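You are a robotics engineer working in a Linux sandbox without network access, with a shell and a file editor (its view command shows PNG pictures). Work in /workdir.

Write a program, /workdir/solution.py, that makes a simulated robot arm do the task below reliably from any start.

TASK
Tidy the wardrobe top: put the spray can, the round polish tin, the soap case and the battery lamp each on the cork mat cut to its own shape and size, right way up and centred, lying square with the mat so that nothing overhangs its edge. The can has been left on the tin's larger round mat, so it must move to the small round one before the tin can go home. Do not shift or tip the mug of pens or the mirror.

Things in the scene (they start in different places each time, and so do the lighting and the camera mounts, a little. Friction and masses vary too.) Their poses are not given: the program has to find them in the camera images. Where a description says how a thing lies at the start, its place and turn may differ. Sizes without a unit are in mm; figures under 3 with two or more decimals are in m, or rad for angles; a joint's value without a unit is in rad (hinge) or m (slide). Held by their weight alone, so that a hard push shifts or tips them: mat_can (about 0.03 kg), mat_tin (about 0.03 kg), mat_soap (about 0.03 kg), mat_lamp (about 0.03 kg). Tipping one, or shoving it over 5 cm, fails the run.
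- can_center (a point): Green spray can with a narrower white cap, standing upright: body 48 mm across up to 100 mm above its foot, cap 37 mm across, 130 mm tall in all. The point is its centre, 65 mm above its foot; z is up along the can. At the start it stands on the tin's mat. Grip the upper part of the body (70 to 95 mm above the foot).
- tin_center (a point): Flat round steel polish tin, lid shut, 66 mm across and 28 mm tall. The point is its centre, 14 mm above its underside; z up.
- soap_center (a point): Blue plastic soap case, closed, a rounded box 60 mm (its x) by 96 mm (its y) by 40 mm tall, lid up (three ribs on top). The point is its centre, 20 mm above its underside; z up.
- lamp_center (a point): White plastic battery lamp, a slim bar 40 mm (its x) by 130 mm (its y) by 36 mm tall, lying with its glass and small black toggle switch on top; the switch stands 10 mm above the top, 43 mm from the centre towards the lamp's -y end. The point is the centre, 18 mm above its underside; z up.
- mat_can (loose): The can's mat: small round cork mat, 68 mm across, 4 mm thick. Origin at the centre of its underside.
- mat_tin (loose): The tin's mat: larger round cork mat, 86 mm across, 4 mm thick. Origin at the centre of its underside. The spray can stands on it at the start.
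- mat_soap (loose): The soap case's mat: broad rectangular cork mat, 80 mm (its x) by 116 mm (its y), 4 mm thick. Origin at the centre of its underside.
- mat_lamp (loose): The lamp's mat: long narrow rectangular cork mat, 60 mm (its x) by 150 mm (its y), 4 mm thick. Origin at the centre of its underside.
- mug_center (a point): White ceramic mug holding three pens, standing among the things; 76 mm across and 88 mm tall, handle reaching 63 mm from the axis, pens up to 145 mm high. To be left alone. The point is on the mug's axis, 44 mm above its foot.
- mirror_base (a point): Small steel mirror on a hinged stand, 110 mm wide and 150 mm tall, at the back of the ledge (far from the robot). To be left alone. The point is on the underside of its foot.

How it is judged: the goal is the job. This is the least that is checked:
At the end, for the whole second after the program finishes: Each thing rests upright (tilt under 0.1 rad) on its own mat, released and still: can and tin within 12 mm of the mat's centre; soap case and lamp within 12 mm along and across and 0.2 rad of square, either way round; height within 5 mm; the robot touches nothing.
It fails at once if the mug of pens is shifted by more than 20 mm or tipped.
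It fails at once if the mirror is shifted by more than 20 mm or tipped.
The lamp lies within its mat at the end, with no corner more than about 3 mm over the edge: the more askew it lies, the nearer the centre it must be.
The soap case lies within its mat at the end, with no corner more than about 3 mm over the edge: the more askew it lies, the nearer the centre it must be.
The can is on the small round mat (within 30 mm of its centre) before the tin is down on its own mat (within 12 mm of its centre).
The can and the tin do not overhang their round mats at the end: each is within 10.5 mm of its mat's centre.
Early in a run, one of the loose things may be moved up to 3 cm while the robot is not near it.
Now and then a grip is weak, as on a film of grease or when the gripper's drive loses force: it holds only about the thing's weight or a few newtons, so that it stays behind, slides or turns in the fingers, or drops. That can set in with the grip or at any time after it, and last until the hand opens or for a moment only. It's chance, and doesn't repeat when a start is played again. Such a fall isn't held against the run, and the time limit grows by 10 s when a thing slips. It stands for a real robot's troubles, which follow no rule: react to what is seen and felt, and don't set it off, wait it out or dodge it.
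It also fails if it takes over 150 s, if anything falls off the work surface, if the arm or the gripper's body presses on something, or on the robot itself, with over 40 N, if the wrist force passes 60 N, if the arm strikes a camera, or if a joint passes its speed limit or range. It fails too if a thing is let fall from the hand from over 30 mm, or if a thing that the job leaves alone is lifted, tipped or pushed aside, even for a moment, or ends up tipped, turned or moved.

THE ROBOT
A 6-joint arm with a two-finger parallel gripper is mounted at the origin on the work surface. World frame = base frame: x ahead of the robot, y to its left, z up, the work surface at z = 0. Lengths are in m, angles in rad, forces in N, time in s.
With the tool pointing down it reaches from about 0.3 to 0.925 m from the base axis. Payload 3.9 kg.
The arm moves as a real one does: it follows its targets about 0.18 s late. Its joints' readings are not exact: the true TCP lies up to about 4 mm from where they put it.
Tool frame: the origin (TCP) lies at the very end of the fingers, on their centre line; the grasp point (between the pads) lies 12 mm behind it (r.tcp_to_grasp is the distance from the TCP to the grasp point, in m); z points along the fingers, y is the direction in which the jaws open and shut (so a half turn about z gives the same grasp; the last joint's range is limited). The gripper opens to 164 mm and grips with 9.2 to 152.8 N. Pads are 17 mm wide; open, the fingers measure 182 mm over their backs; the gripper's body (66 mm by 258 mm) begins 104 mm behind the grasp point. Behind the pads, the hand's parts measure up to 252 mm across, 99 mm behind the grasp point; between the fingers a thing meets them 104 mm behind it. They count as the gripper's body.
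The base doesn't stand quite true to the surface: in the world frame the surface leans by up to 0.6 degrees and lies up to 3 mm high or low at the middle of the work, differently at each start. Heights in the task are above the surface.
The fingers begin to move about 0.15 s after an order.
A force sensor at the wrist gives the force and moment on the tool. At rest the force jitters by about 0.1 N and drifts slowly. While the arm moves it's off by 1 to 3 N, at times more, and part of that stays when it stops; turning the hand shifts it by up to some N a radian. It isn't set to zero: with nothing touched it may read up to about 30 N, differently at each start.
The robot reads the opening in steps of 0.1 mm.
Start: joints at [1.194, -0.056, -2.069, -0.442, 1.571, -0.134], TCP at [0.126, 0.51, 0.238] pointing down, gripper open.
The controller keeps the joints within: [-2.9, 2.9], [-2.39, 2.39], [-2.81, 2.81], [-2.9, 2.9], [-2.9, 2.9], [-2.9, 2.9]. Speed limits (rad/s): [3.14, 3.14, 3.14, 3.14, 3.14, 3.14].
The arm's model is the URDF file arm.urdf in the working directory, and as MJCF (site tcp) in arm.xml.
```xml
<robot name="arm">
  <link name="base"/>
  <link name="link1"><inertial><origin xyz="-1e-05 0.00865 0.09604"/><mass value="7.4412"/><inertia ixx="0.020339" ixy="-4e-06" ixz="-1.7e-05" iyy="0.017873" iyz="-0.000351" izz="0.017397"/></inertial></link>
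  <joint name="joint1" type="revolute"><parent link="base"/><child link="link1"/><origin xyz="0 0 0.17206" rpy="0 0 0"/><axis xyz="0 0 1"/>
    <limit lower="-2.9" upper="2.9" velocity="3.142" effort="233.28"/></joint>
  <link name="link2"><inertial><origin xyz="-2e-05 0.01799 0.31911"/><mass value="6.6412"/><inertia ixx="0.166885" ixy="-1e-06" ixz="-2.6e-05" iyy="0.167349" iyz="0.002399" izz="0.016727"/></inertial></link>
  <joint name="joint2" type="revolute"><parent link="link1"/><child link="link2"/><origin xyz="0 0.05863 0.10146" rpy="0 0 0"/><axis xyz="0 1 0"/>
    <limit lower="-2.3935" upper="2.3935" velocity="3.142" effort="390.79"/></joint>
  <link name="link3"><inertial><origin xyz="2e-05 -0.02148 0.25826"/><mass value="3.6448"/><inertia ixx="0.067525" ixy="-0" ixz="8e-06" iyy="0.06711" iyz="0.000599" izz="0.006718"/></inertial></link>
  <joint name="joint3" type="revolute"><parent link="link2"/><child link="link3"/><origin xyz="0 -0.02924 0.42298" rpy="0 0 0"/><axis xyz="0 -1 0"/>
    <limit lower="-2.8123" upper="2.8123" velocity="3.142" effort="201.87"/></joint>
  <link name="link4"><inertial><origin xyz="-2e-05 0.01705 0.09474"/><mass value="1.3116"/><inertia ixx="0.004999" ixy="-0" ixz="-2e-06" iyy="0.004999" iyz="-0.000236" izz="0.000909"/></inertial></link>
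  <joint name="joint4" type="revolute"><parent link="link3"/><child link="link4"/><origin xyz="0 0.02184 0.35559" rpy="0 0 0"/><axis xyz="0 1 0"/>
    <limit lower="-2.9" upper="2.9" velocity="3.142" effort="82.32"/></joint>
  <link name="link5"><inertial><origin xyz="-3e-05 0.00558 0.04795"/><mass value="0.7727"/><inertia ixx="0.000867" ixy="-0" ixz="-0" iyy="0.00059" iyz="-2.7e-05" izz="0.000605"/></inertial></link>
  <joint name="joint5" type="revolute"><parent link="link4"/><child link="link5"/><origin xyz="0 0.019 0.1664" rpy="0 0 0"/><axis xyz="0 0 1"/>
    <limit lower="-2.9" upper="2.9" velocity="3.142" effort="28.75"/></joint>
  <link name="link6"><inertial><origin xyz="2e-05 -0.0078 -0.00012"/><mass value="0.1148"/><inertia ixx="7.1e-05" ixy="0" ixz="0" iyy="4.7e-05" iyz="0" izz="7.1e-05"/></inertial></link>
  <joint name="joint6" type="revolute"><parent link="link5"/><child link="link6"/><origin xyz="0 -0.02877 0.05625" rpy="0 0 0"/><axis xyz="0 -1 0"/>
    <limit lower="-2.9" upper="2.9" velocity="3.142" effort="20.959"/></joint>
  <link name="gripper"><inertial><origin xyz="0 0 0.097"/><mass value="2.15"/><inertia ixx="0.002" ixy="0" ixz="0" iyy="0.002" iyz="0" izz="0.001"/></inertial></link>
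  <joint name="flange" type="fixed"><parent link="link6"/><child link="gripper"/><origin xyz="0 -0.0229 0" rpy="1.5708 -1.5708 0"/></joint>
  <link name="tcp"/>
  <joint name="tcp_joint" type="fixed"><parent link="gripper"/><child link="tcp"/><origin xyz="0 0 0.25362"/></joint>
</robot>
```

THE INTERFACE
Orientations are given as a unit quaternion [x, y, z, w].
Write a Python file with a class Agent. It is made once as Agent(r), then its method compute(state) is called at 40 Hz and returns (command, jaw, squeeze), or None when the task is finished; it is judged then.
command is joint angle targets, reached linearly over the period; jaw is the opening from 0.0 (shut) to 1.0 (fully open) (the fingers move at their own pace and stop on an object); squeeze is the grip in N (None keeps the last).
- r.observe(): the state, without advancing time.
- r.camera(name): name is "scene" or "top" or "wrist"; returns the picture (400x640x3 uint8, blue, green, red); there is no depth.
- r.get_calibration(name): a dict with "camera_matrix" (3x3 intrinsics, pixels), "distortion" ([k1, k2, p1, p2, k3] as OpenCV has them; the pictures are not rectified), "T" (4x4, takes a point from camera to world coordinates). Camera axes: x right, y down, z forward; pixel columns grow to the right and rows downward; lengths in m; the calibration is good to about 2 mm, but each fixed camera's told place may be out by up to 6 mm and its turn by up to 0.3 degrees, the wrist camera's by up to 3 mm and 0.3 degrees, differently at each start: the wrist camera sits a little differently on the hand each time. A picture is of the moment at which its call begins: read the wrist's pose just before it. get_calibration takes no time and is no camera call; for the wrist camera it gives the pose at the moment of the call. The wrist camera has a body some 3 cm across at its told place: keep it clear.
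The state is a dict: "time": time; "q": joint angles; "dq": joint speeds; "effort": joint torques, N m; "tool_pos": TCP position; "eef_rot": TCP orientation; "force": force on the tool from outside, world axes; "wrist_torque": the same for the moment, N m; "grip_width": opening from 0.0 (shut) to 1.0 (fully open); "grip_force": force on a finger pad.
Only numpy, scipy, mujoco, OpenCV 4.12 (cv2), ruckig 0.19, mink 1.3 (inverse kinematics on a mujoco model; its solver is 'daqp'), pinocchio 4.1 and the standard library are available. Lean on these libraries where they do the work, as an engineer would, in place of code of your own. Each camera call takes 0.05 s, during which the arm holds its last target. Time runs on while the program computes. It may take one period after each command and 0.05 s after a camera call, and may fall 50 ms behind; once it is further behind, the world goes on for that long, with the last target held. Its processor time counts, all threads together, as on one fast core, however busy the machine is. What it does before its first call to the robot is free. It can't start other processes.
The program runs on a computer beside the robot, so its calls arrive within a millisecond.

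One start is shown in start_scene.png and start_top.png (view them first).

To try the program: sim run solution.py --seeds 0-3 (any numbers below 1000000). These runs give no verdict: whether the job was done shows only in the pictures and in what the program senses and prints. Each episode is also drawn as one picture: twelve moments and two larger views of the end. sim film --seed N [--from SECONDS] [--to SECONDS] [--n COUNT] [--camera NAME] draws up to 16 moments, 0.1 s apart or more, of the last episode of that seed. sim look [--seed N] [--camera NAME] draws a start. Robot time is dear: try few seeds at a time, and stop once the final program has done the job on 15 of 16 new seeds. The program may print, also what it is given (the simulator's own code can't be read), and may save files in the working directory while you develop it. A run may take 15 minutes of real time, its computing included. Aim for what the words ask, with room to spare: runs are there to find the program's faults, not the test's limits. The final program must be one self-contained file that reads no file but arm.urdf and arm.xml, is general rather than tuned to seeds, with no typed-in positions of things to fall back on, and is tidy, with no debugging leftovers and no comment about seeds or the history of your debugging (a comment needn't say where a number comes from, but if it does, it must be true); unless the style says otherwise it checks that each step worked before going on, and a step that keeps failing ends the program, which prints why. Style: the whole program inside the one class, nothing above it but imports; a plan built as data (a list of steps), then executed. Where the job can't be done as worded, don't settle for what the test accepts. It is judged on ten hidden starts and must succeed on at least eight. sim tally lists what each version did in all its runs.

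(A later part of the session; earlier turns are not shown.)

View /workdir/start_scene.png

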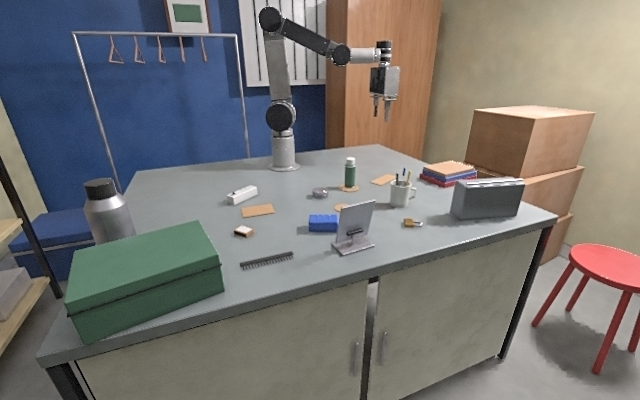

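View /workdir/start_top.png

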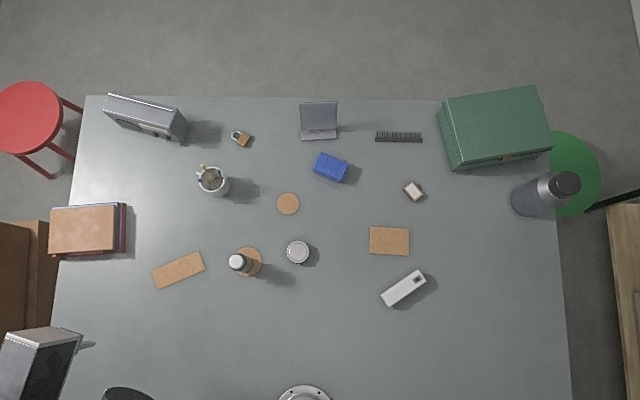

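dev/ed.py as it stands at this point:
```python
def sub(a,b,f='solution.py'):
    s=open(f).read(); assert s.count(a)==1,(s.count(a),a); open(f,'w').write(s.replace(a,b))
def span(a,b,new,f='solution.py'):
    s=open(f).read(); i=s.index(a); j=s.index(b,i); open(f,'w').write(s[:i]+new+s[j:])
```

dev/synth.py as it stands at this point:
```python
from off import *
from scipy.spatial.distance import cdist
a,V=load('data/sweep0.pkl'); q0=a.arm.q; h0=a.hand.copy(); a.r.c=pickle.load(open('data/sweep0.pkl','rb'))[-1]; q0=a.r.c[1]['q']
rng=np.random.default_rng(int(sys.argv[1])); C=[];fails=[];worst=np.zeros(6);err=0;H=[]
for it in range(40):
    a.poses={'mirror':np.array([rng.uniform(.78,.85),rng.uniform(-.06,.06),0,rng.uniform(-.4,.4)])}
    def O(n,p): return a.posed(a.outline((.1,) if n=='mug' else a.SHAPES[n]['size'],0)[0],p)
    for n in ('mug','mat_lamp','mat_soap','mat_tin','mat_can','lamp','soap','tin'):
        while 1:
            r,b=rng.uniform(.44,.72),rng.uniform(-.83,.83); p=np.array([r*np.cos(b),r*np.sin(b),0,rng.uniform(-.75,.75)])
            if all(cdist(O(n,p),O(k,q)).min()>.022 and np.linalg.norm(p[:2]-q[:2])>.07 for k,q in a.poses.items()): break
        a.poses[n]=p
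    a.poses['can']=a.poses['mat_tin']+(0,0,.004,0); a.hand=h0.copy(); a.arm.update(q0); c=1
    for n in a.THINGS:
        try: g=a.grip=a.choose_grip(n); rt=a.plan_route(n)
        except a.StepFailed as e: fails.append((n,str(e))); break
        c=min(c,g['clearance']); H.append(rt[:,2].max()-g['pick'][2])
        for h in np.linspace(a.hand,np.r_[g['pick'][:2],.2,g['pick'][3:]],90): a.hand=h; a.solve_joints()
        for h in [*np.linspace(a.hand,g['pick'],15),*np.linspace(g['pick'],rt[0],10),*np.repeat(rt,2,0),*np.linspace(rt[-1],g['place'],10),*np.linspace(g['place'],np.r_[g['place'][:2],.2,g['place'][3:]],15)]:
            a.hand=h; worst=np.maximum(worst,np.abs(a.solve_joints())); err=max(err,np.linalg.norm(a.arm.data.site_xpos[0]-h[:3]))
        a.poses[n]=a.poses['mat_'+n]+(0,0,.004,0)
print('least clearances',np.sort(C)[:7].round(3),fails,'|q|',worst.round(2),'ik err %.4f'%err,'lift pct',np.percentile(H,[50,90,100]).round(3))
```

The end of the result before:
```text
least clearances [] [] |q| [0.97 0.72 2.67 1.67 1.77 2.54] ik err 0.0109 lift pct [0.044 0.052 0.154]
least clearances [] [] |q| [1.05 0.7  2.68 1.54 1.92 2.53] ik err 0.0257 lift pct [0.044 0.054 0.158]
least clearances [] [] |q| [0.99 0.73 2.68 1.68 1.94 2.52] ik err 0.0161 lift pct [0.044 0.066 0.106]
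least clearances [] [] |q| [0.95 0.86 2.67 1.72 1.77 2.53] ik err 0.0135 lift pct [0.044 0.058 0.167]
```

```bash
cd /workdir; export OMP_NUM_THREADS=1 OPENBLAS_NUM_THREADS=1; python3 - <<'E'
import sys; sys.path.insert(0,'dev')
from ed import *
span("        for h in np.linspace(a.hand","print('least",'''        a.state=dict(a.state,dq=np.zeros(6))
        def prog():
            yield from a.travel(np.r_[g['pick'][:2],.2,g['pick'][3:]]); yield from a.move(g['pick'],.3); yield from a.move(rt[0],.12); yield from a.follow(rt,.25); yield from a.move(g['place'],.12); yield from a.move(np.r_[g['place'][:2],.2,g['place'][3:]],.35)
        for _ in prog():
            worst=np.maximum(worst,np.abs(a.solve_joints())); err=max(err,np.linalg.norm(a.arm.data.site_xpos[0]-a.hand[:3]))
        a.poses[n]=a.poses['mat_'+n]+(0,0,.004,0)
    C.append(c)
''','dev/synth.py')
E
for i in 1 2 3 4; do python3 dev/synth.py $i & done; wait; sim run solution.py --seeds 100-103
```

```text
least clearances [0.013 0.014 0.015 0.016 0.018 0.019 0.019] [] |q| [0.97 0.72 2.67 1.67 1.77 2.54] ik err 0.0000 lift pct [0.044 0.052 0.154]
least clearances [0.01  0.017 0.018 0.018 0.019 0.019 0.019] [] |q| [1.05 0.7  2.68 1.54 1.92 2.53] ik err 0.0000 lift pct [0.044 0.054 0.158]
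least clearances [0.016 0.017 0.019 0.019 0.02  0.021 0.021] [] |q| [0.99 0.73 2.68 1.68 1.94 2.52] ik err 0.0000 lift pct [0.044 0.066 0.106]
least clearances [0.015 0.017 0.019 0.019 0.019 0.02  0.022] [] |q| [0.95 0.86 2.67 1.72 1.77 2.53] ik err 0.0000 lift pct [0.044 0.058 0.167]
seed 100: ran (87.73 s, 3.66 s of it while the program computed)
  peaks (forces smoothed over 0.04 s; joint_speed as a share of its limit): {'wrist_N': 22.49, 'joint_speed': 0.58}
  printed:
    33.8 s: the can is on its mat to 1.8 mm
    49.6 s: the tin is on its mat to 0.8 mm
    64.7 s: the soap is on its mat to 1.2 mm
    81.9 s: the lamp is on its mat to 1.8 mm
    83.2 s: the can is on its mat to 2.0 mm
    84.5 s: the tin is on its mat to 0.7 mm
    86.4 s: the soap is on its mat to 1.2 mm
    86.4 s: all four things are on their mats
seed 101: ran (97.7 s, 3.45 s of it while the program computed)
  peaks (forces smoothed over 0.04 s; joint_speed as a share of its limit): {'wrist_N': 20.33, 'joint_speed': 0.6}
  printed:
    37.1 s: the can is on its mat to 2.7 mm
    54.0 s: the tin is on its mat to 1.9 mm
    72.3 s: the soap is on its mat to 1.0 mm
    90.9 s: the lamp is on its mat to 1.3 mm
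    92.7 s: the can is on its mat to 2.9 mm
    94.7 s: the tin is on its mat to 1.9 mm
    96.3 s: the soap is on its mat to 1.0 mm
    96.3 s: all four things are on their mats
seed 102: ran (106.33 s, 3.76 s of it while the program computed)
  peaks (forces smoothed over 0.04 s; joint_speed as a share of its limit): {'wrist_N': 18.14, 'joint_speed': 0.58}
  printed:
    36.8 s: the can is on its mat to 2.9 mm
    53.4 s: the tin is on its mat to 1.8 mm
    61.4 s: lift (soap) failed: it slipped from the fingers
    80.6 s: the soap is on its mat to 1.2 mm
    100.0 s: the lamp is on its mat to 1.7 mm
    101.9 s: the can is on its mat to 3.1 mm
    103.5 s: the tin is on its mat to 1.7 mm
    105.0 s: the soap is on its mat to 1.1 mm
    105.0 s: all four things are on their mats
seed 103: ran (91.99 s, 3.54 s of it while the program computed)
  peaks (forces smoothed over 0.04 s; joint_speed as a share of its limit): {'wrist_N': 24.82, 'joint_speed': 0.58}
  printed:
    38.7 s: the can is on its mat to 2.3 mm
    54.1 s: the tin is on its mat to 1.3 mm
    69.8 s: the soap is on its mat to 1.4 mm
    85.7 s: the lamp is on its mat to 1.6 mm
    87.3 s: the can is on its mat to 2.0 mm
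    89.4 s: the tin is on its mat to 1.1 mm
    90.6 s: the soap is on its mat to 1.5 mm
    90.6 s: all four things are on their mats
seed 100 drawn, picture: /workdir/pics/film_28_100.png
seed 101 drawn, picture: /workdir/pics/film_28_101.png
seed 102 drawn, picture: /workdir/pics/film_28_102.png
seed 103 drawn, picture: /workdir/pics/film_28_103.png
4 run
```

```bash
cd /workdir; sed -n '300,$p' solution.py; sim film --seed 102 --from 59 --to 63.5 --n 12 --camera wrist
```

View /workdir/pics/film_28_102.png

```text

    def bear(self, thing, poses, speed):
        """Follows poses with a thing in the hand. If the jaws close further it has slipped:
        the hand stops, and puts down whatever it still has hold of."""
        def slipped():
            if self.holding():
                self.poses[thing][:2] = self.state["tool_pos"][:2]
            return not self.holding()

        stopped = yield from self.follow(poses, speed, slipped)
        yield from self.settle()
        if stopped or slipped():
            yield from self.set_jaw(0.0)
            if self.jaw_width() > 0.01:
                yield from self.lower(self.grip["pick"][2] - 0.004)
            raise self.StepFailed("it slipped from the fingers")

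    def lower(self, floor):
        """Creeps down, at most to a height, until the wrist feels a lasting push from below."""
        touched = self.touch_sensor(3.0)
        while (yield from self.move(np.r_[self.hand[:2], floor, self.hand[3:]], 0.012, touched)):
            self.hand[2] = self.state["tool_pos"][2] - 0.0005
            yield from self.settle()
            if touched():
                return True
        return False

    def settle(self):
        for tick in range(40):
            yield
            if tick >= 6 and np.abs(self.state["dq"]).max() < 0.01:
                return

    def set_jaw(self, width):
        """Orders an opening and waits until the fingers have come to rest."""
        self.jaw = width
        widths = []
        while len(widths) < 14 or (np.ptp(widths[-5:]) > 0.0003 and len(widths) < 100):
            yield
            widths.append(self.jaw_width())

    def jaw_width(self):
        return self.state["grip_width"] * self.OPENING

    def holding(self):
        return abs(self.jaw_width() - self.grip["width"]) < 0.005

    def touch_sensor(self, newtons):
        """A test for an upward push on the hand, beyond what the wrist reads now."""
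        rest = self.state["force"][2]
        return lambda: self.state["force"][2] - rest > newtons

    # ---------------------------------------------------------------- grips and routes

    def obstacles(self, thing):
        """Points along the upper edges of the solids other than the thing: those that are
        known, and those that may be there (the mug's handle, clutter, unsurveyed ground)."""
        known = [self.posed(self.outline(shape["size"], shape["height"], 64)[0], self.poses[name])
                 for name, shape in self.SHAPES.items() if name != thing and shape["colour"] != "cork"]
        plate = self.mirror_plate(np.linspace(-0.055, 0.055, 12), np.linspace(0.03, 0.155, 6))
        known.append(self.posed(plate, self.poses["mirror"]))
        reach, height = self.MUG_HANDLE
        handle = self.posed(self.outline((2 * reach,), height)[0], self.poses["mug"])
        sides = [(x, y, 0.25) for x in np.arange(*self.AREA[:, 0], 0.02) for y in self.AREA[:, 1]]
        return np.vstack(known), np.vstack([handle, self.clutter, sides])

    def hand_boxes(self, opening):
        """Centres and half sizes, in the tool frame, of boxes round the body and the fingers."""
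        boxes = [((0, 0, -0.181), (0.033, 0.129, 0.070))]
        for side in (-1, 1):
            boxes += [((0, side * (opening / 2 + 0.006), -0.020), (0.011, 0.006, 0.020)),
                      ((0, side * (opening / 2 + 0.010), -0.076), (0.016, 0.010, 0.036))]
        return np.array(boxes)

    @staticmethod
    def walls(tops, near):
        """Fills in the columns below the obstacle tops that are within the hand's reach."""
        tops = tops[np.linalg.norm(tops[:, :2] - near[:2], axis=1) < 0.19]
        points = np.vstack([tops - (0, 0, drop) for drop in np.arange(0, 0.25, 0.015)])
        return points[points[:, 2] > 0]

    def clearance(self, hand, opening, points):
        local = (points - hand[:3]) @ self.tool_rotation(*hand[3:])
        least = 0.1
        for centre, half in self.hand_boxes(opening):
            out = np.abs(local - centre) - half
            distance = np.linalg.norm(np.maximum(out, 0), axis=1) + np.minimum(out.max(axis=1), 0)
            least = distance.min(initial=least)
        return least

    def stances(self, thing, pose, axis, tilt, known, possible):
        """The hand poses that hold the thing at a pose, each with its cost and clearance."""
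        shape = self.SHAPES[thing]
        opening = shape["size"][axis] + 2 * self.JAW_GAP
        round_thing = len(shape["size"]) == 1
        headings = np.arange(0, np.pi, np.pi / 12) if round_thing else [pose[3] + (1 - axis) * np.pi / 2]
        stances = []
        for heading in headings:
            for yaw in heading % np.pi + np.pi * np.arange(-2, 2):
                fingers = self.tool_rotation(yaw, tilt)[:, 2]
                hand = np.r_[pose[:3] + (0, 0, shape["grip"]) + fingers * self.r.tcp_to_grasp, yaw, tilt]
                if self.reachable(hand):
                    sure, unsure = (self.clearance(hand, opening, points) for points in (known, possible))
                    cost = (max(0.024 - sure, 0) / 0.006) ** 2 + min(max(0.012 - unsure, 0) / 0.003, 8)
                    stances.append((hand, cost, sure))
        return stances

    def choose_grip(self, thing, least_clearance=0.002):
        """The grip with most room for the hand at both ends of the move, plain grips first."""
        mat = "mat_" + thing
        ends = self.poses[thing], self.poses[mat] + (0, 0, self.SHAPES[mat]["height"], 0)
        walls = [[self.walls(tops, end) for tops in self.obstacles(thing)] for end in ends]
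        best = dict(cost=np.inf, clearance=-np.inf)
        for tilt in (0, 0.2, -0.2, 0.4, -0.4):
            for axis, width in enumerate(self.SHAPES[thing]["size"]):
                awkwardness = 1.5 * axis + 8 * abs(tilt)
                if awkwardness >= best["cost"]:
                    continue
                options = [self.stances(thing, end, axis, tilt, *wall) for end, wall in zip(ends, walls)]
                for (pick, pick_cost, pick_room), (place, place_cost, place_room) in itertools.product(*options):
                    turning = 0.1 * abs(pick[3] - self.hand[3]) + 0.3 * abs(place[3] - pick[3])
                    cost = awkwardness + pick_cost + place_cost + turning
                    if cost < best["cost"]:
                        best = dict(cost=cost, pick=pick, place=place, width=width, axis=axis,
                                    clearance=min(pick_room, place_room))
        if best["clearance"] < least_clearance:
            raise self.StepFailed("no grip is within reach and clear of the other things")
        return best

    def plan_route(self, thing):
        """Hand poses from above the pick to above the place: the lowest of a fan of curves,
        each raised wherever the hand or its load would come near something."""
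        shape, pick, place = self.SHAPES[thing], self.grip["pick"], self.grip["place"]
        lean = self.tool_rotation(0, pick[4])
        boxes = [(lean @ centre, np.abs(lean) @ half, 0) for centre, half in self.hand_boxes(self.grip["width"])]
        middle = lean[:, 2] * -self.r.tcp_to_grasp + (0, 0, shape["height"] / 2 - shape["grip"])
        load = np.array([shape["size"][self.grip["axis"] - 1], self.grip["width"], shape["height"]]) / 2
        rounding = load[0] if len(shape["size"]) == 1 else 0
        boxes.append((middle, load - (rounding, rounding, 0), rounding))
        tops = np.vstack(self.obstacles(thing))
        share = np.linspace(0, 1, 50)
        sideways = np.array([pick[1] - place[1], place[0] - pick[0]])
        sideways /= max(np.linalg.norm(sideways), 0.25)
        routes = []
        for first, second in itertools.product(np.linspace(-1.2, 1.2, 9), repeat=2):
            route = np.linspace(pick, place, len(share))
            route[:, :2] += np.outer(share * (1 - share) * (first + (second - first) * share), sideways)
            # Tested before the route is raised, so that a thing that falls can be picked up again.
            if not self.reachable(route) or route[:, 0].max() > self.AREA[1, 0] - 0.16:
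                continue
            spots = route[:, 0] + 1j * route[:, 1]
            offsets = tops[:, 0] + 1j * tops[:, 1] - spots[:, None]
            at, which = np.nonzero(np.abs(offsets) < 0.2)
            local = offsets[at, which] * np.exp(-1j * route[:, 3])[at]
            lift = np.full(len(share), self.CARRY_HEIGHT)
            for centre, half, rounding in boxes:
                outside = np.maximum(np.abs(np.c_[local.real, local.imag] - centre[:2]) - half[:2], 0)
                under = np.hypot(*outside.T) < rounding + 0.014
                underside = route[at[under], 2] + centre[2] - half[2]
                np.maximum.at(lift, at[under], tops[which[under], 2] + 0.02 - underside)
            along = np.r_[0, np.cumsum(np.abs(np.diff(spots)))]
            apart = np.abs(along - along[:, None])
            ramped = (lift - 0.8 * np.maximum(apart - 0.04, 0)).max(axis=1)
            blend = np.maximum(0.04 - apart, 0)
            lift = blend @ ramped / blend.sum(axis=1)
            route[:, 2] += lift
            routes.append((along[-1] + 15 * lift.mean() + 3 * lift.max(), route))
        if not routes:
            raise self.StepFailed("no route to the mat is within reach")
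        return min(routes, key=lambda entry: entry[0])[1]

    # ---------------------------------------------------------------- shapes

    @staticmethod
    def outline(size, z, count=48):
        """Points round a level circle or rectangle, and their outward normals."""
        if len(size) == 1:
            angles = np.linspace(0, 2 * np.pi, count, endpoint=False)
            normals = np.c_[np.cos(angles), np.sin(angles), 0 * angles]
            return normals * size[0] / 2 + (0, 0, z), normals
        points, normals = [], []
        for axis, sign in itertools.product((0, 1), (-1, 1)):
            end = size[1 - axis] / 2 - 0.004
            for step in np.linspace(-end, end, count // 4):
                normals.append(sign * np.eye(3)[axis])
                points.append(normals[-1] * size[axis] / 2 + step * np.eye(3)[1 - axis] + (0, 0, z))
        return np.array(points), np.array(normals)

    @staticmethod
    def mirror_plate(across, heights):
        """Points on the mirror's plate, which leans back over its foot."""
        return np.array([(0.225 * z - 0.010, y, z) for y in across for z in heights])

    def edges(self, name):
        """The edges by which a thing is known from above: points and normals in its own frame."""
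        shape = self.SHAPES[name]
        points, normals = self.outline(shape["size"], shape["rim"])
        if name == "can":
            cap, cap_normals = self.outline((0.037,), shape["height"] - 0.001)
            return np.vstack([points[::2], cap]), np.vstack([normals[::2], cap_normals])
        if name == "tin":
            lid, lid_normals = self.outline((0.050,), shape["height"], 20)
            return np.vstack([points, lid]), np.vstack([normals, lid_normals])
        if name == "mirror":
            in_front = points[:, 0] < -0.008
            top = self.mirror_plate(np.linspace(-0.05, 0.05, 12), [0.148])
            sides = self.mirror_plate([-0.054, 0.054], np.linspace(0.03, 0.14, 12))
            return (np.vstack([points[in_front], top, sides]),
                    np.vstack([normals[in_front], [(1, 0, 0)] * len(top), np.sign(sides) * (0, 1, 0)]))
        return points, normals

    def posed(self, points, pose):
        return points @ self.turn(pose[3]).T + pose[:3]

    def resting_height(self, name, spot):
        """Height of a thing's underside at a spot: the surface, or a mat that lies there."""
        z = self.surface @ (*spot[:2], 1)
        if name in self.THINGS:
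            for mat in ("mat_" + thing for thing in self.THINGS):
                if np.linalg.norm(self.poses[mat][:2] - spot[:2]) < 0.035:
                    return z + self.SHAPES[mat]["height"]
        return z

    # ---------------------------------------------------------------- seeing

    def camera_pose(self):
        """The wrist camera's calibration, with its corrected pose and its place on the tool."""
        state, calibration = self.r.observe(), self.r.get_calibration("wrist")
        tool = Rotation.from_quat(state["eef_rot"]).as_matrix()
        pose = np.array(calibration["T"])
        pose[:3, 3] += tool @ self.camera_shift
        return calibration, pose, tool.T @ (pose[:3, 3] - state["tool_pos"])

    def viewpoint(self, spot, yaw, height):
        """The hand pose that puts the wrist camera straight above a spot."""
        offset = self.tool_rotation(yaw, 0) @ self.camera_pose()[2]
        return np.r_[np.subtract(spot[:2], offset[:2]), height, yaw, 0]

    def take_view(self):
        """A rectified, white-balanced wrist picture. Its fourth channel is 0 where the hand is."""
        calibration, pose, _ = self.camera_pose()
        matrix = np.array(calibration["camera_matrix"])
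        picture = cv2.undistort(self.r.camera("wrist"), matrix, np.array(calibration["distortion"]))
        view = dict(projection=matrix @ np.linalg.inv(pose)[:3], eye=pose[:3, 3])
        clear = np.zeros(picture.shape[:2], np.float32)
        clear[4:243, 6:-6] = 1
        signs = np.array(list(itertools.product((-1, 1), repeat=3)))
        for centre, half in self.hand_boxes(self.jaw_width())[1:]:
            corners = (centre + signs * (half + 0.004)) @ self.tool_rotation(*self.hand[3:]).T + self.hand[:3]
            cv2.fillConvexPoly(clear, cv2.convexHull(self.project(view, corners).astype(np.int32)), 0)
        picture = cv2.GaussianBlur(picture.astype(np.float32), (0, 0), 0.7)
        pixels = picture[::4, ::4][clear[::4, ::4] > 0] + 1
        cast = np.median(pixels / pixels.mean(axis=1, keepdims=True), axis=0)
        return dict(view, picture=np.dstack([picture / cast, clear]))

    @staticmethod
    def project(view, points):
        image = points @ view["projection"][:, :3].T + view["projection"][:, 3]
        return (image[..., :2] / image[..., 2:]).astype(np.float32)

    def sample(self, view, points):
        """Colours at a two-dimensional array of world points, and whether each is in sight."""
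        values = cv2.remap(view["picture"], self.project(view, points), None, cv2.INTER_LINEAR)
        return values[..., :3], values[..., 3] > 0.99

    def likeness(self, before, after, points):
        """Correlation of the fine detail in two pictures, where the first shows the given points."""
        inside = np.zeros(before["picture"].shape[:2], np.float32)
        cv2.fillConvexPoly(inside, cv2.convexHull(self.project(before, points).astype(np.int32)), 1)
        inside = inside * before["picture"][..., 3] > 0
        greys = [np.log(view["picture"][..., :3].mean(axis=2) + 20) for view in (before, after)]
        return np.corrcoef([(grey - cv2.GaussianBlur(grey, (0, 0), 2))[inside] for grey in greys])[0, 1]

    def plan_view(self, view, corner, cells, z):
        """The picture laid onto a grid (rows along y) z above the surface, and what is in sight."""
        grid = np.array([[self.CELL, 0, corner[0]], [0, self.CELL, corner[1]], [0, 0, 1]])
        plane = np.array([(1, 0, 0), (0, 1, 0), self.surface + (0, 0, z), (0, 0, 1)])
        values = cv2.warpPerspective(view["picture"], view["projection"] @ plane @ grid, cells,
                                     flags=cv2.INTER_LINEAR | cv2.WARP_INVERSE_MAP)
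        clear = cv2.erode((values[..., 3] > 0.99).astype(np.float32), np.ones((3, 3)))
        return cv2.cvtColor(values, cv2.COLOR_BGRA2BGR), clear

    @staticmethod
    def tint(colours, colour):
        """How strongly pixels have a colour, whatever their brightness; over 1 means clearly."""
        blue, green, red = np.moveaxis(colours, -1, 0)
        brightest = np.maximum(np.maximum(blue, green), red)
        if colour == "cork":
            return (red - blue) / (brightest + 10) / 0.14
        if colour == "blue":
            return (blue - red) / (brightest + 10) / 0.18
        if colour == "green":
            return (green - 0.7 * red - 0.3 * blue) / (brightest + 10) / 0.03
        return 2 - (brightest - np.minimum(np.minimum(blue, green), red)) / (brightest + 10) / 0.16

    def evidence(self, views, corner, cells, z, colour):
        """Maps, averaged over the views, of edge direction (as a doubled angle) and of a colour."""
        maps, count = np.zeros((3, *cells[::-1]), np.float32), np.zeros(cells[::-1], np.float32)
        for view in views:
            picture, clear = self.plan_view(view, corner, cells, z)
            x, y, w, h = cv2.boundingRect(clear.astype(np.uint8))
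            if w == 0:
                continue
            part = np.s_[y:y + h, x:x + w]
            picture, clear = picture[part], clear[part]
            light = np.log(picture + 20)
            dx, dy = cv2.Sobel(light, -1, 1, 0), cv2.Sobel(light, -1, 0, 1)
            xx, yy, xy = (cv2.transform(p, np.ones((1, 3)) / 3) for p in (dx * dx, dy * dy, dx * dy))
            weight = clear / (xx + yy + 0.18 ** 2)
            maps[0][part] += (xx - yy) * weight
            maps[1][part] += 2 * xy * weight
            coloured = self.tint(picture, colour) > 1
            if colour == "green":   # from above, the can's body is only a thin ring
                coloured = ndimage.binary_dilation(coloured)
            maps[2][part] += coloured * clear
            count[part] += clear
        return maps / np.maximum(count, 1)

    def search(self, name, views, low, high):
        """The pose between two corners at which edges and colour fit best, and its score (0 to 1)."""
        shape = self.SHAPES[name]
        points, normals = self.edges(name)
        inset = 0.024 if name == "tin" else 0.005
        probes = self.outline(np.subtract(shape["size"], inset), shape["rim"], 20)[0]
        beyond = self.outline(np.add(shape["size"], 0.014), shape["rim"], 20)[0]
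        enough = {"green": 0.35, "cork": 0.5, "blue": 0.8, "grey": 0.9}[shape["colour"]]
        pad = int(np.linalg.norm(shape["size"]) / 2 / self.CELL) + 6
        columns, rows = np.ceil((high - low) / self.CELL).astype(int)
        cells = (int(columns) + 2 * pad, int(rows) + 2 * pad)
        maps = {z: self.evidence(views, low - pad * self.CELL, cells, z, shape["colour"])
                for z in set(points[:, 2])}

        def under(point):
            x, y = np.round(point[:2] / self.CELL).astype(int) + pad
            return maps[min(maps, key=lambda z: abs(z - point[2]))][:, y:y + rows, x:x + columns]

        free = np.ones((rows, columns), np.float32)
        for spot in self.others(name):
            centre = np.round((spot[:2] - low) / self.CELL).astype(int).tolist()
            cv2.circle(free, centre, round(0.04 / self.CELL), 0, -1)
        yaws = [0.0] if len(shape["size"]) == 1 else np.radians(np.arange(-90, 90, 4))
        best = (-1, None)
        for yaw in yaws:
            turn = self.turn(yaw)
            total = np.zeros((rows, columns), np.float32)
            for point, (nx, ny, _) in zip(points @ turn.T, (normals @ turn.T).tolist()):
                cosine, sine, _ = under(point)
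                total += cv2.addWeighted(cosine, nx * nx - ny * ny, sine, 2 * nx * ny, 0)
            coloured = sum(under(probe)[2] for probe in probes @ turn.T) / len(probes)
            score = total / len(points) * np.minimum(coloured / enough, 1) * free
            if shape["colour"] == "cork":
                score *= 1 - sum(under(probe)[2] for probe in beyond @ turn.T) / len(beyond)
            _, top, _, cell = cv2.minMaxLoc(score)
            if top > best[0]:
                spot = low + np.array(cell) * self.CELL
                best = (top, np.r_[spot, self.resting_height(name, spot), yaw])
        return best[1], best[0]

    def refine(self, name, views, pose, free_height=False):
        """Fits a thing's edges to those in the pictures, to a fraction of a pixel."""
        colour = self.SHAPES[name]["colour"]
        local, local_normals = self.edges(name)
        steps = np.arange(-0.006, 0.0061, 0.00025)
        restraint = np.diag([0.01, 0.01, 0.05 if free_height else 1000, 0.001])
        for window in (0.004, 0.003, 0.002):
            points, normals = self.posed(local, pose), local_normals @ self.turn(pose[3]).T
            rows, gaps = [restraint], [np.zeros(4)]
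            for view in views:
                colours, clear = self.sample(view, points[:, None] + normals[:, None] * steps[:, None])
                if colour in ("cork", "blue"):
                    warmth = colours[..., 2] - colours[..., 0]
                    profile = warmth if colour == "cork" else -warmth
                    edge = -ndimage.gaussian_filter1d(profile, 2.5, order=1, mode="nearest")
                else:
                    edge = np.abs(ndimage.gaussian_filter1d(colours.mean(axis=2), 2.5, order=1, mode="nearest"))
                peaks = edge * (edge == ndimage.maximum_filter1d(edge, 5)) * np.exp(-0.5 * (steps / window) ** 2)
                found = clear.all(axis=1) & (peaks.max(axis=1) > 0.4)
                sight = points - view["eye"]
                parallax = -(normals * sight).sum(axis=1) / sight[:, 2]
                lever = np.cross(points - pose[:3], normals)[:, 2]
                rows.append(np.c_[normals[:, :2], parallax, lever][found])
                gaps.append(steps[peaks.argmax(axis=1)][found])
            rows, gaps = np.vstack(rows), np.concatenate(gaps) * 1000
            fit = least_squares(lambda x: rows @ x - gaps, np.zeros(4), lambda x: rows.copy(),
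                                loss="soft_l1", f_scale=0.4, x_scale="jac")
            pose = pose + fit.x / 1000
        return pose

    def find(self, name, views):
        """A thing's best pose over a sweep, and the views that agree with it.
        What may have been moved during the sweep is searched for in each view alone."""
        if name in ("mug", "mirror"):
            found = [self.search(name, views, *self.AREA)] * len(views)
        else:
            bands = [np.clip(view["eye"][:2] + [(-1, -0.14), (1, 0.14)], *self.AREA) for view in views]
            found = [self.search(name, [view], *band) for view, band in zip(views, bands)]
        pose, score = max(found, key=lambda entry: entry[1])
        if score < self.SHAPES[name]["sure"]:
            raise self.StepFailed(f"the {name} cannot be found, or has fallen over")
        return pose, [view for view, (other, _) in zip(views, found)
                      if np.linalg.norm(other[:2] - pose[:2]) < 0.007]

    def map_scene(self, views):
        """Finds the mats, from their parallax the surface, and then everything that stands on it."""
        self.poses, levels = {}, []
        for name in self.SHAPES:
            pose, agreeing = self.find(name, views)
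            gives_level = name.startswith("mat_") and len(agreeing) > 1
            self.poses[name] = self.refine(name, agreeing, pose, free_height=gives_level)
            if gives_level:
                levels.append(self.poses[name][:3].copy())
                self.fit_surface(np.array(levels))
        self.clutter = self.find_clutter(views)

    def fit_surface(self, points):
        """A plane through the points, held towards level in any direction they do not span."""
        rows = np.vstack([np.c_[points[:, :2], np.ones(len(points))], 0.15 * np.eye(2, 3)])
        self.surface = np.linalg.lstsq(rows, np.r_[points[:, 2], 0, 0], rcond=None)[0]

    def find_clutter(self, views):
        """Outlines of the coloured or sharp-edged patches that are none of the known things.
        Small ones are taken to be low and large ones tall."""
        cells = tuple(np.ceil((self.AREA[1] - self.AREA[0]) / self.CELL).astype(int).tolist())
        votes, count = 0, 0
        for view in views:
            picture, clear = self.plan_view(view, self.AREA[0], cells, 0.01)
            light = np.log(picture + 20)
            grey = light.mean(axis=2)
            hue = light - grey[..., None]
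            tinted = np.linalg.norm(hue - np.median(hue[clear > 0], axis=0), axis=2) > 0.13
            sharp = cv2.morphologyEx(grey, cv2.MORPH_GRADIENT, np.ones((3, 3))) > 0.4
            marked = ndimage.binary_closing(tinted | sharp, iterations=2)
            votes, count = votes + ndimage.binary_fill_holes(marked) * clear, count + clear
        mask = (votes > 0.7 * count).astype(np.uint8)
        for name, shape in self.SHAPES.items():
            border = self.posed(self.outline(np.add(shape["size"], 0.024), 0)[0], self.poses[name])
            border = np.round((border[:, :2] - self.AREA[0]) / self.CELL).astype(np.int32)
            cv2.fillConvexPoly(mask, cv2.convexHull(border), 0)
        tops = [np.zeros((0, 3))]
        for contour in cv2.findContours(mask, cv2.RETR_EXTERNAL, cv2.CHAIN_APPROX_NONE)[0]:
            area = cv2.contourArea(contour) * self.CELL ** 2
            if area > 0.0003:
                spots = contour[::3, 0] * self.CELL + self.AREA[0]
                height = 0.12 if area > 0.006 else 0.02
                tops.append(np.c_[spots, spots @ self.surface[:2] + self.surface[2] + height])
        return np.vstack(tops)

    def in_view(self, name, view):
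        return self.sample(view, self.posed(self.edges(name)[0], self.poses[name])[None])[1].mean() > 0.7

    def others(self, name):
        """Where the other mats are, for a mat, or the other solids, for a solid."""
        return [pose for other, pose in self.poses.items()
                if other != name and other.startswith("mat_") == name.startswith("mat_")]

    def track(self, name, view, reach):
        """Updates a thing's pose if it is seen within reach of where it last was."""
        spot = self.poses[name][:2]
        pose, score = self.search(name, [view], spot - reach, spot + reach)
        if score < self.SHAPES[name]["sure"]:
            return False
        self.poses[name] = self.refine(name, [view], pose)
        return True

    def sweep(self):
        """Pictures of the whole surface, taken in a row from the side the hand is on."""
        self.jaw = self.OPENING
        views = []
        for y in np.linspace(0.5, -0.5, 9) * np.copysign(1, self.hand[1]):
            yield from self.travel(self.viewpoint((0.6, y), np.pi / 2, self.SURVEY_HEIGHT))
            views.append(self.take_view())
        return views

    def view_from_above(self, name, yaw):
        """A picture from straight above a thing, with the hand as near a given yaw as it can be."""
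        self.jaw = self.OPENING
        for change in sorted(np.linspace(-3, 3, 21), key=abs):
            hand = self.viewpoint(self.poses[name], yaw + change, self.TRAVEL_HEIGHT)
            if self.reachable(hand) and np.hypot(*hand[:2]) > 0.35 and abs(hand[1]) < self.AREA[1, 1] - 0.12:
                yield from self.travel(hand)
                return self.take_view()
        raise self.StepFailed(f"the {name} is out of reach")

    def look_at(self, name, yaw):
        """Measures a thing from straight above, sweeping the surface for it if it has gone."""
        swept = False
        for _ in range(4):
            spot = self.poses[name][:2].copy()
            view = yield from self.view_from_above(name, yaw)
            if self.track(name, view, 0.12):
                if np.linalg.norm(self.poses[name][:2] - spot) < 0.015:
                    return view
            elif swept:
                break
            else:
                self.poses[name], _ = self.find(name, (yield from self.sweep()))
                swept = True
        raise self.StepFailed(f"the {name} cannot be made out from close by")
picture: /workdir/pics/part_1_102.png
```

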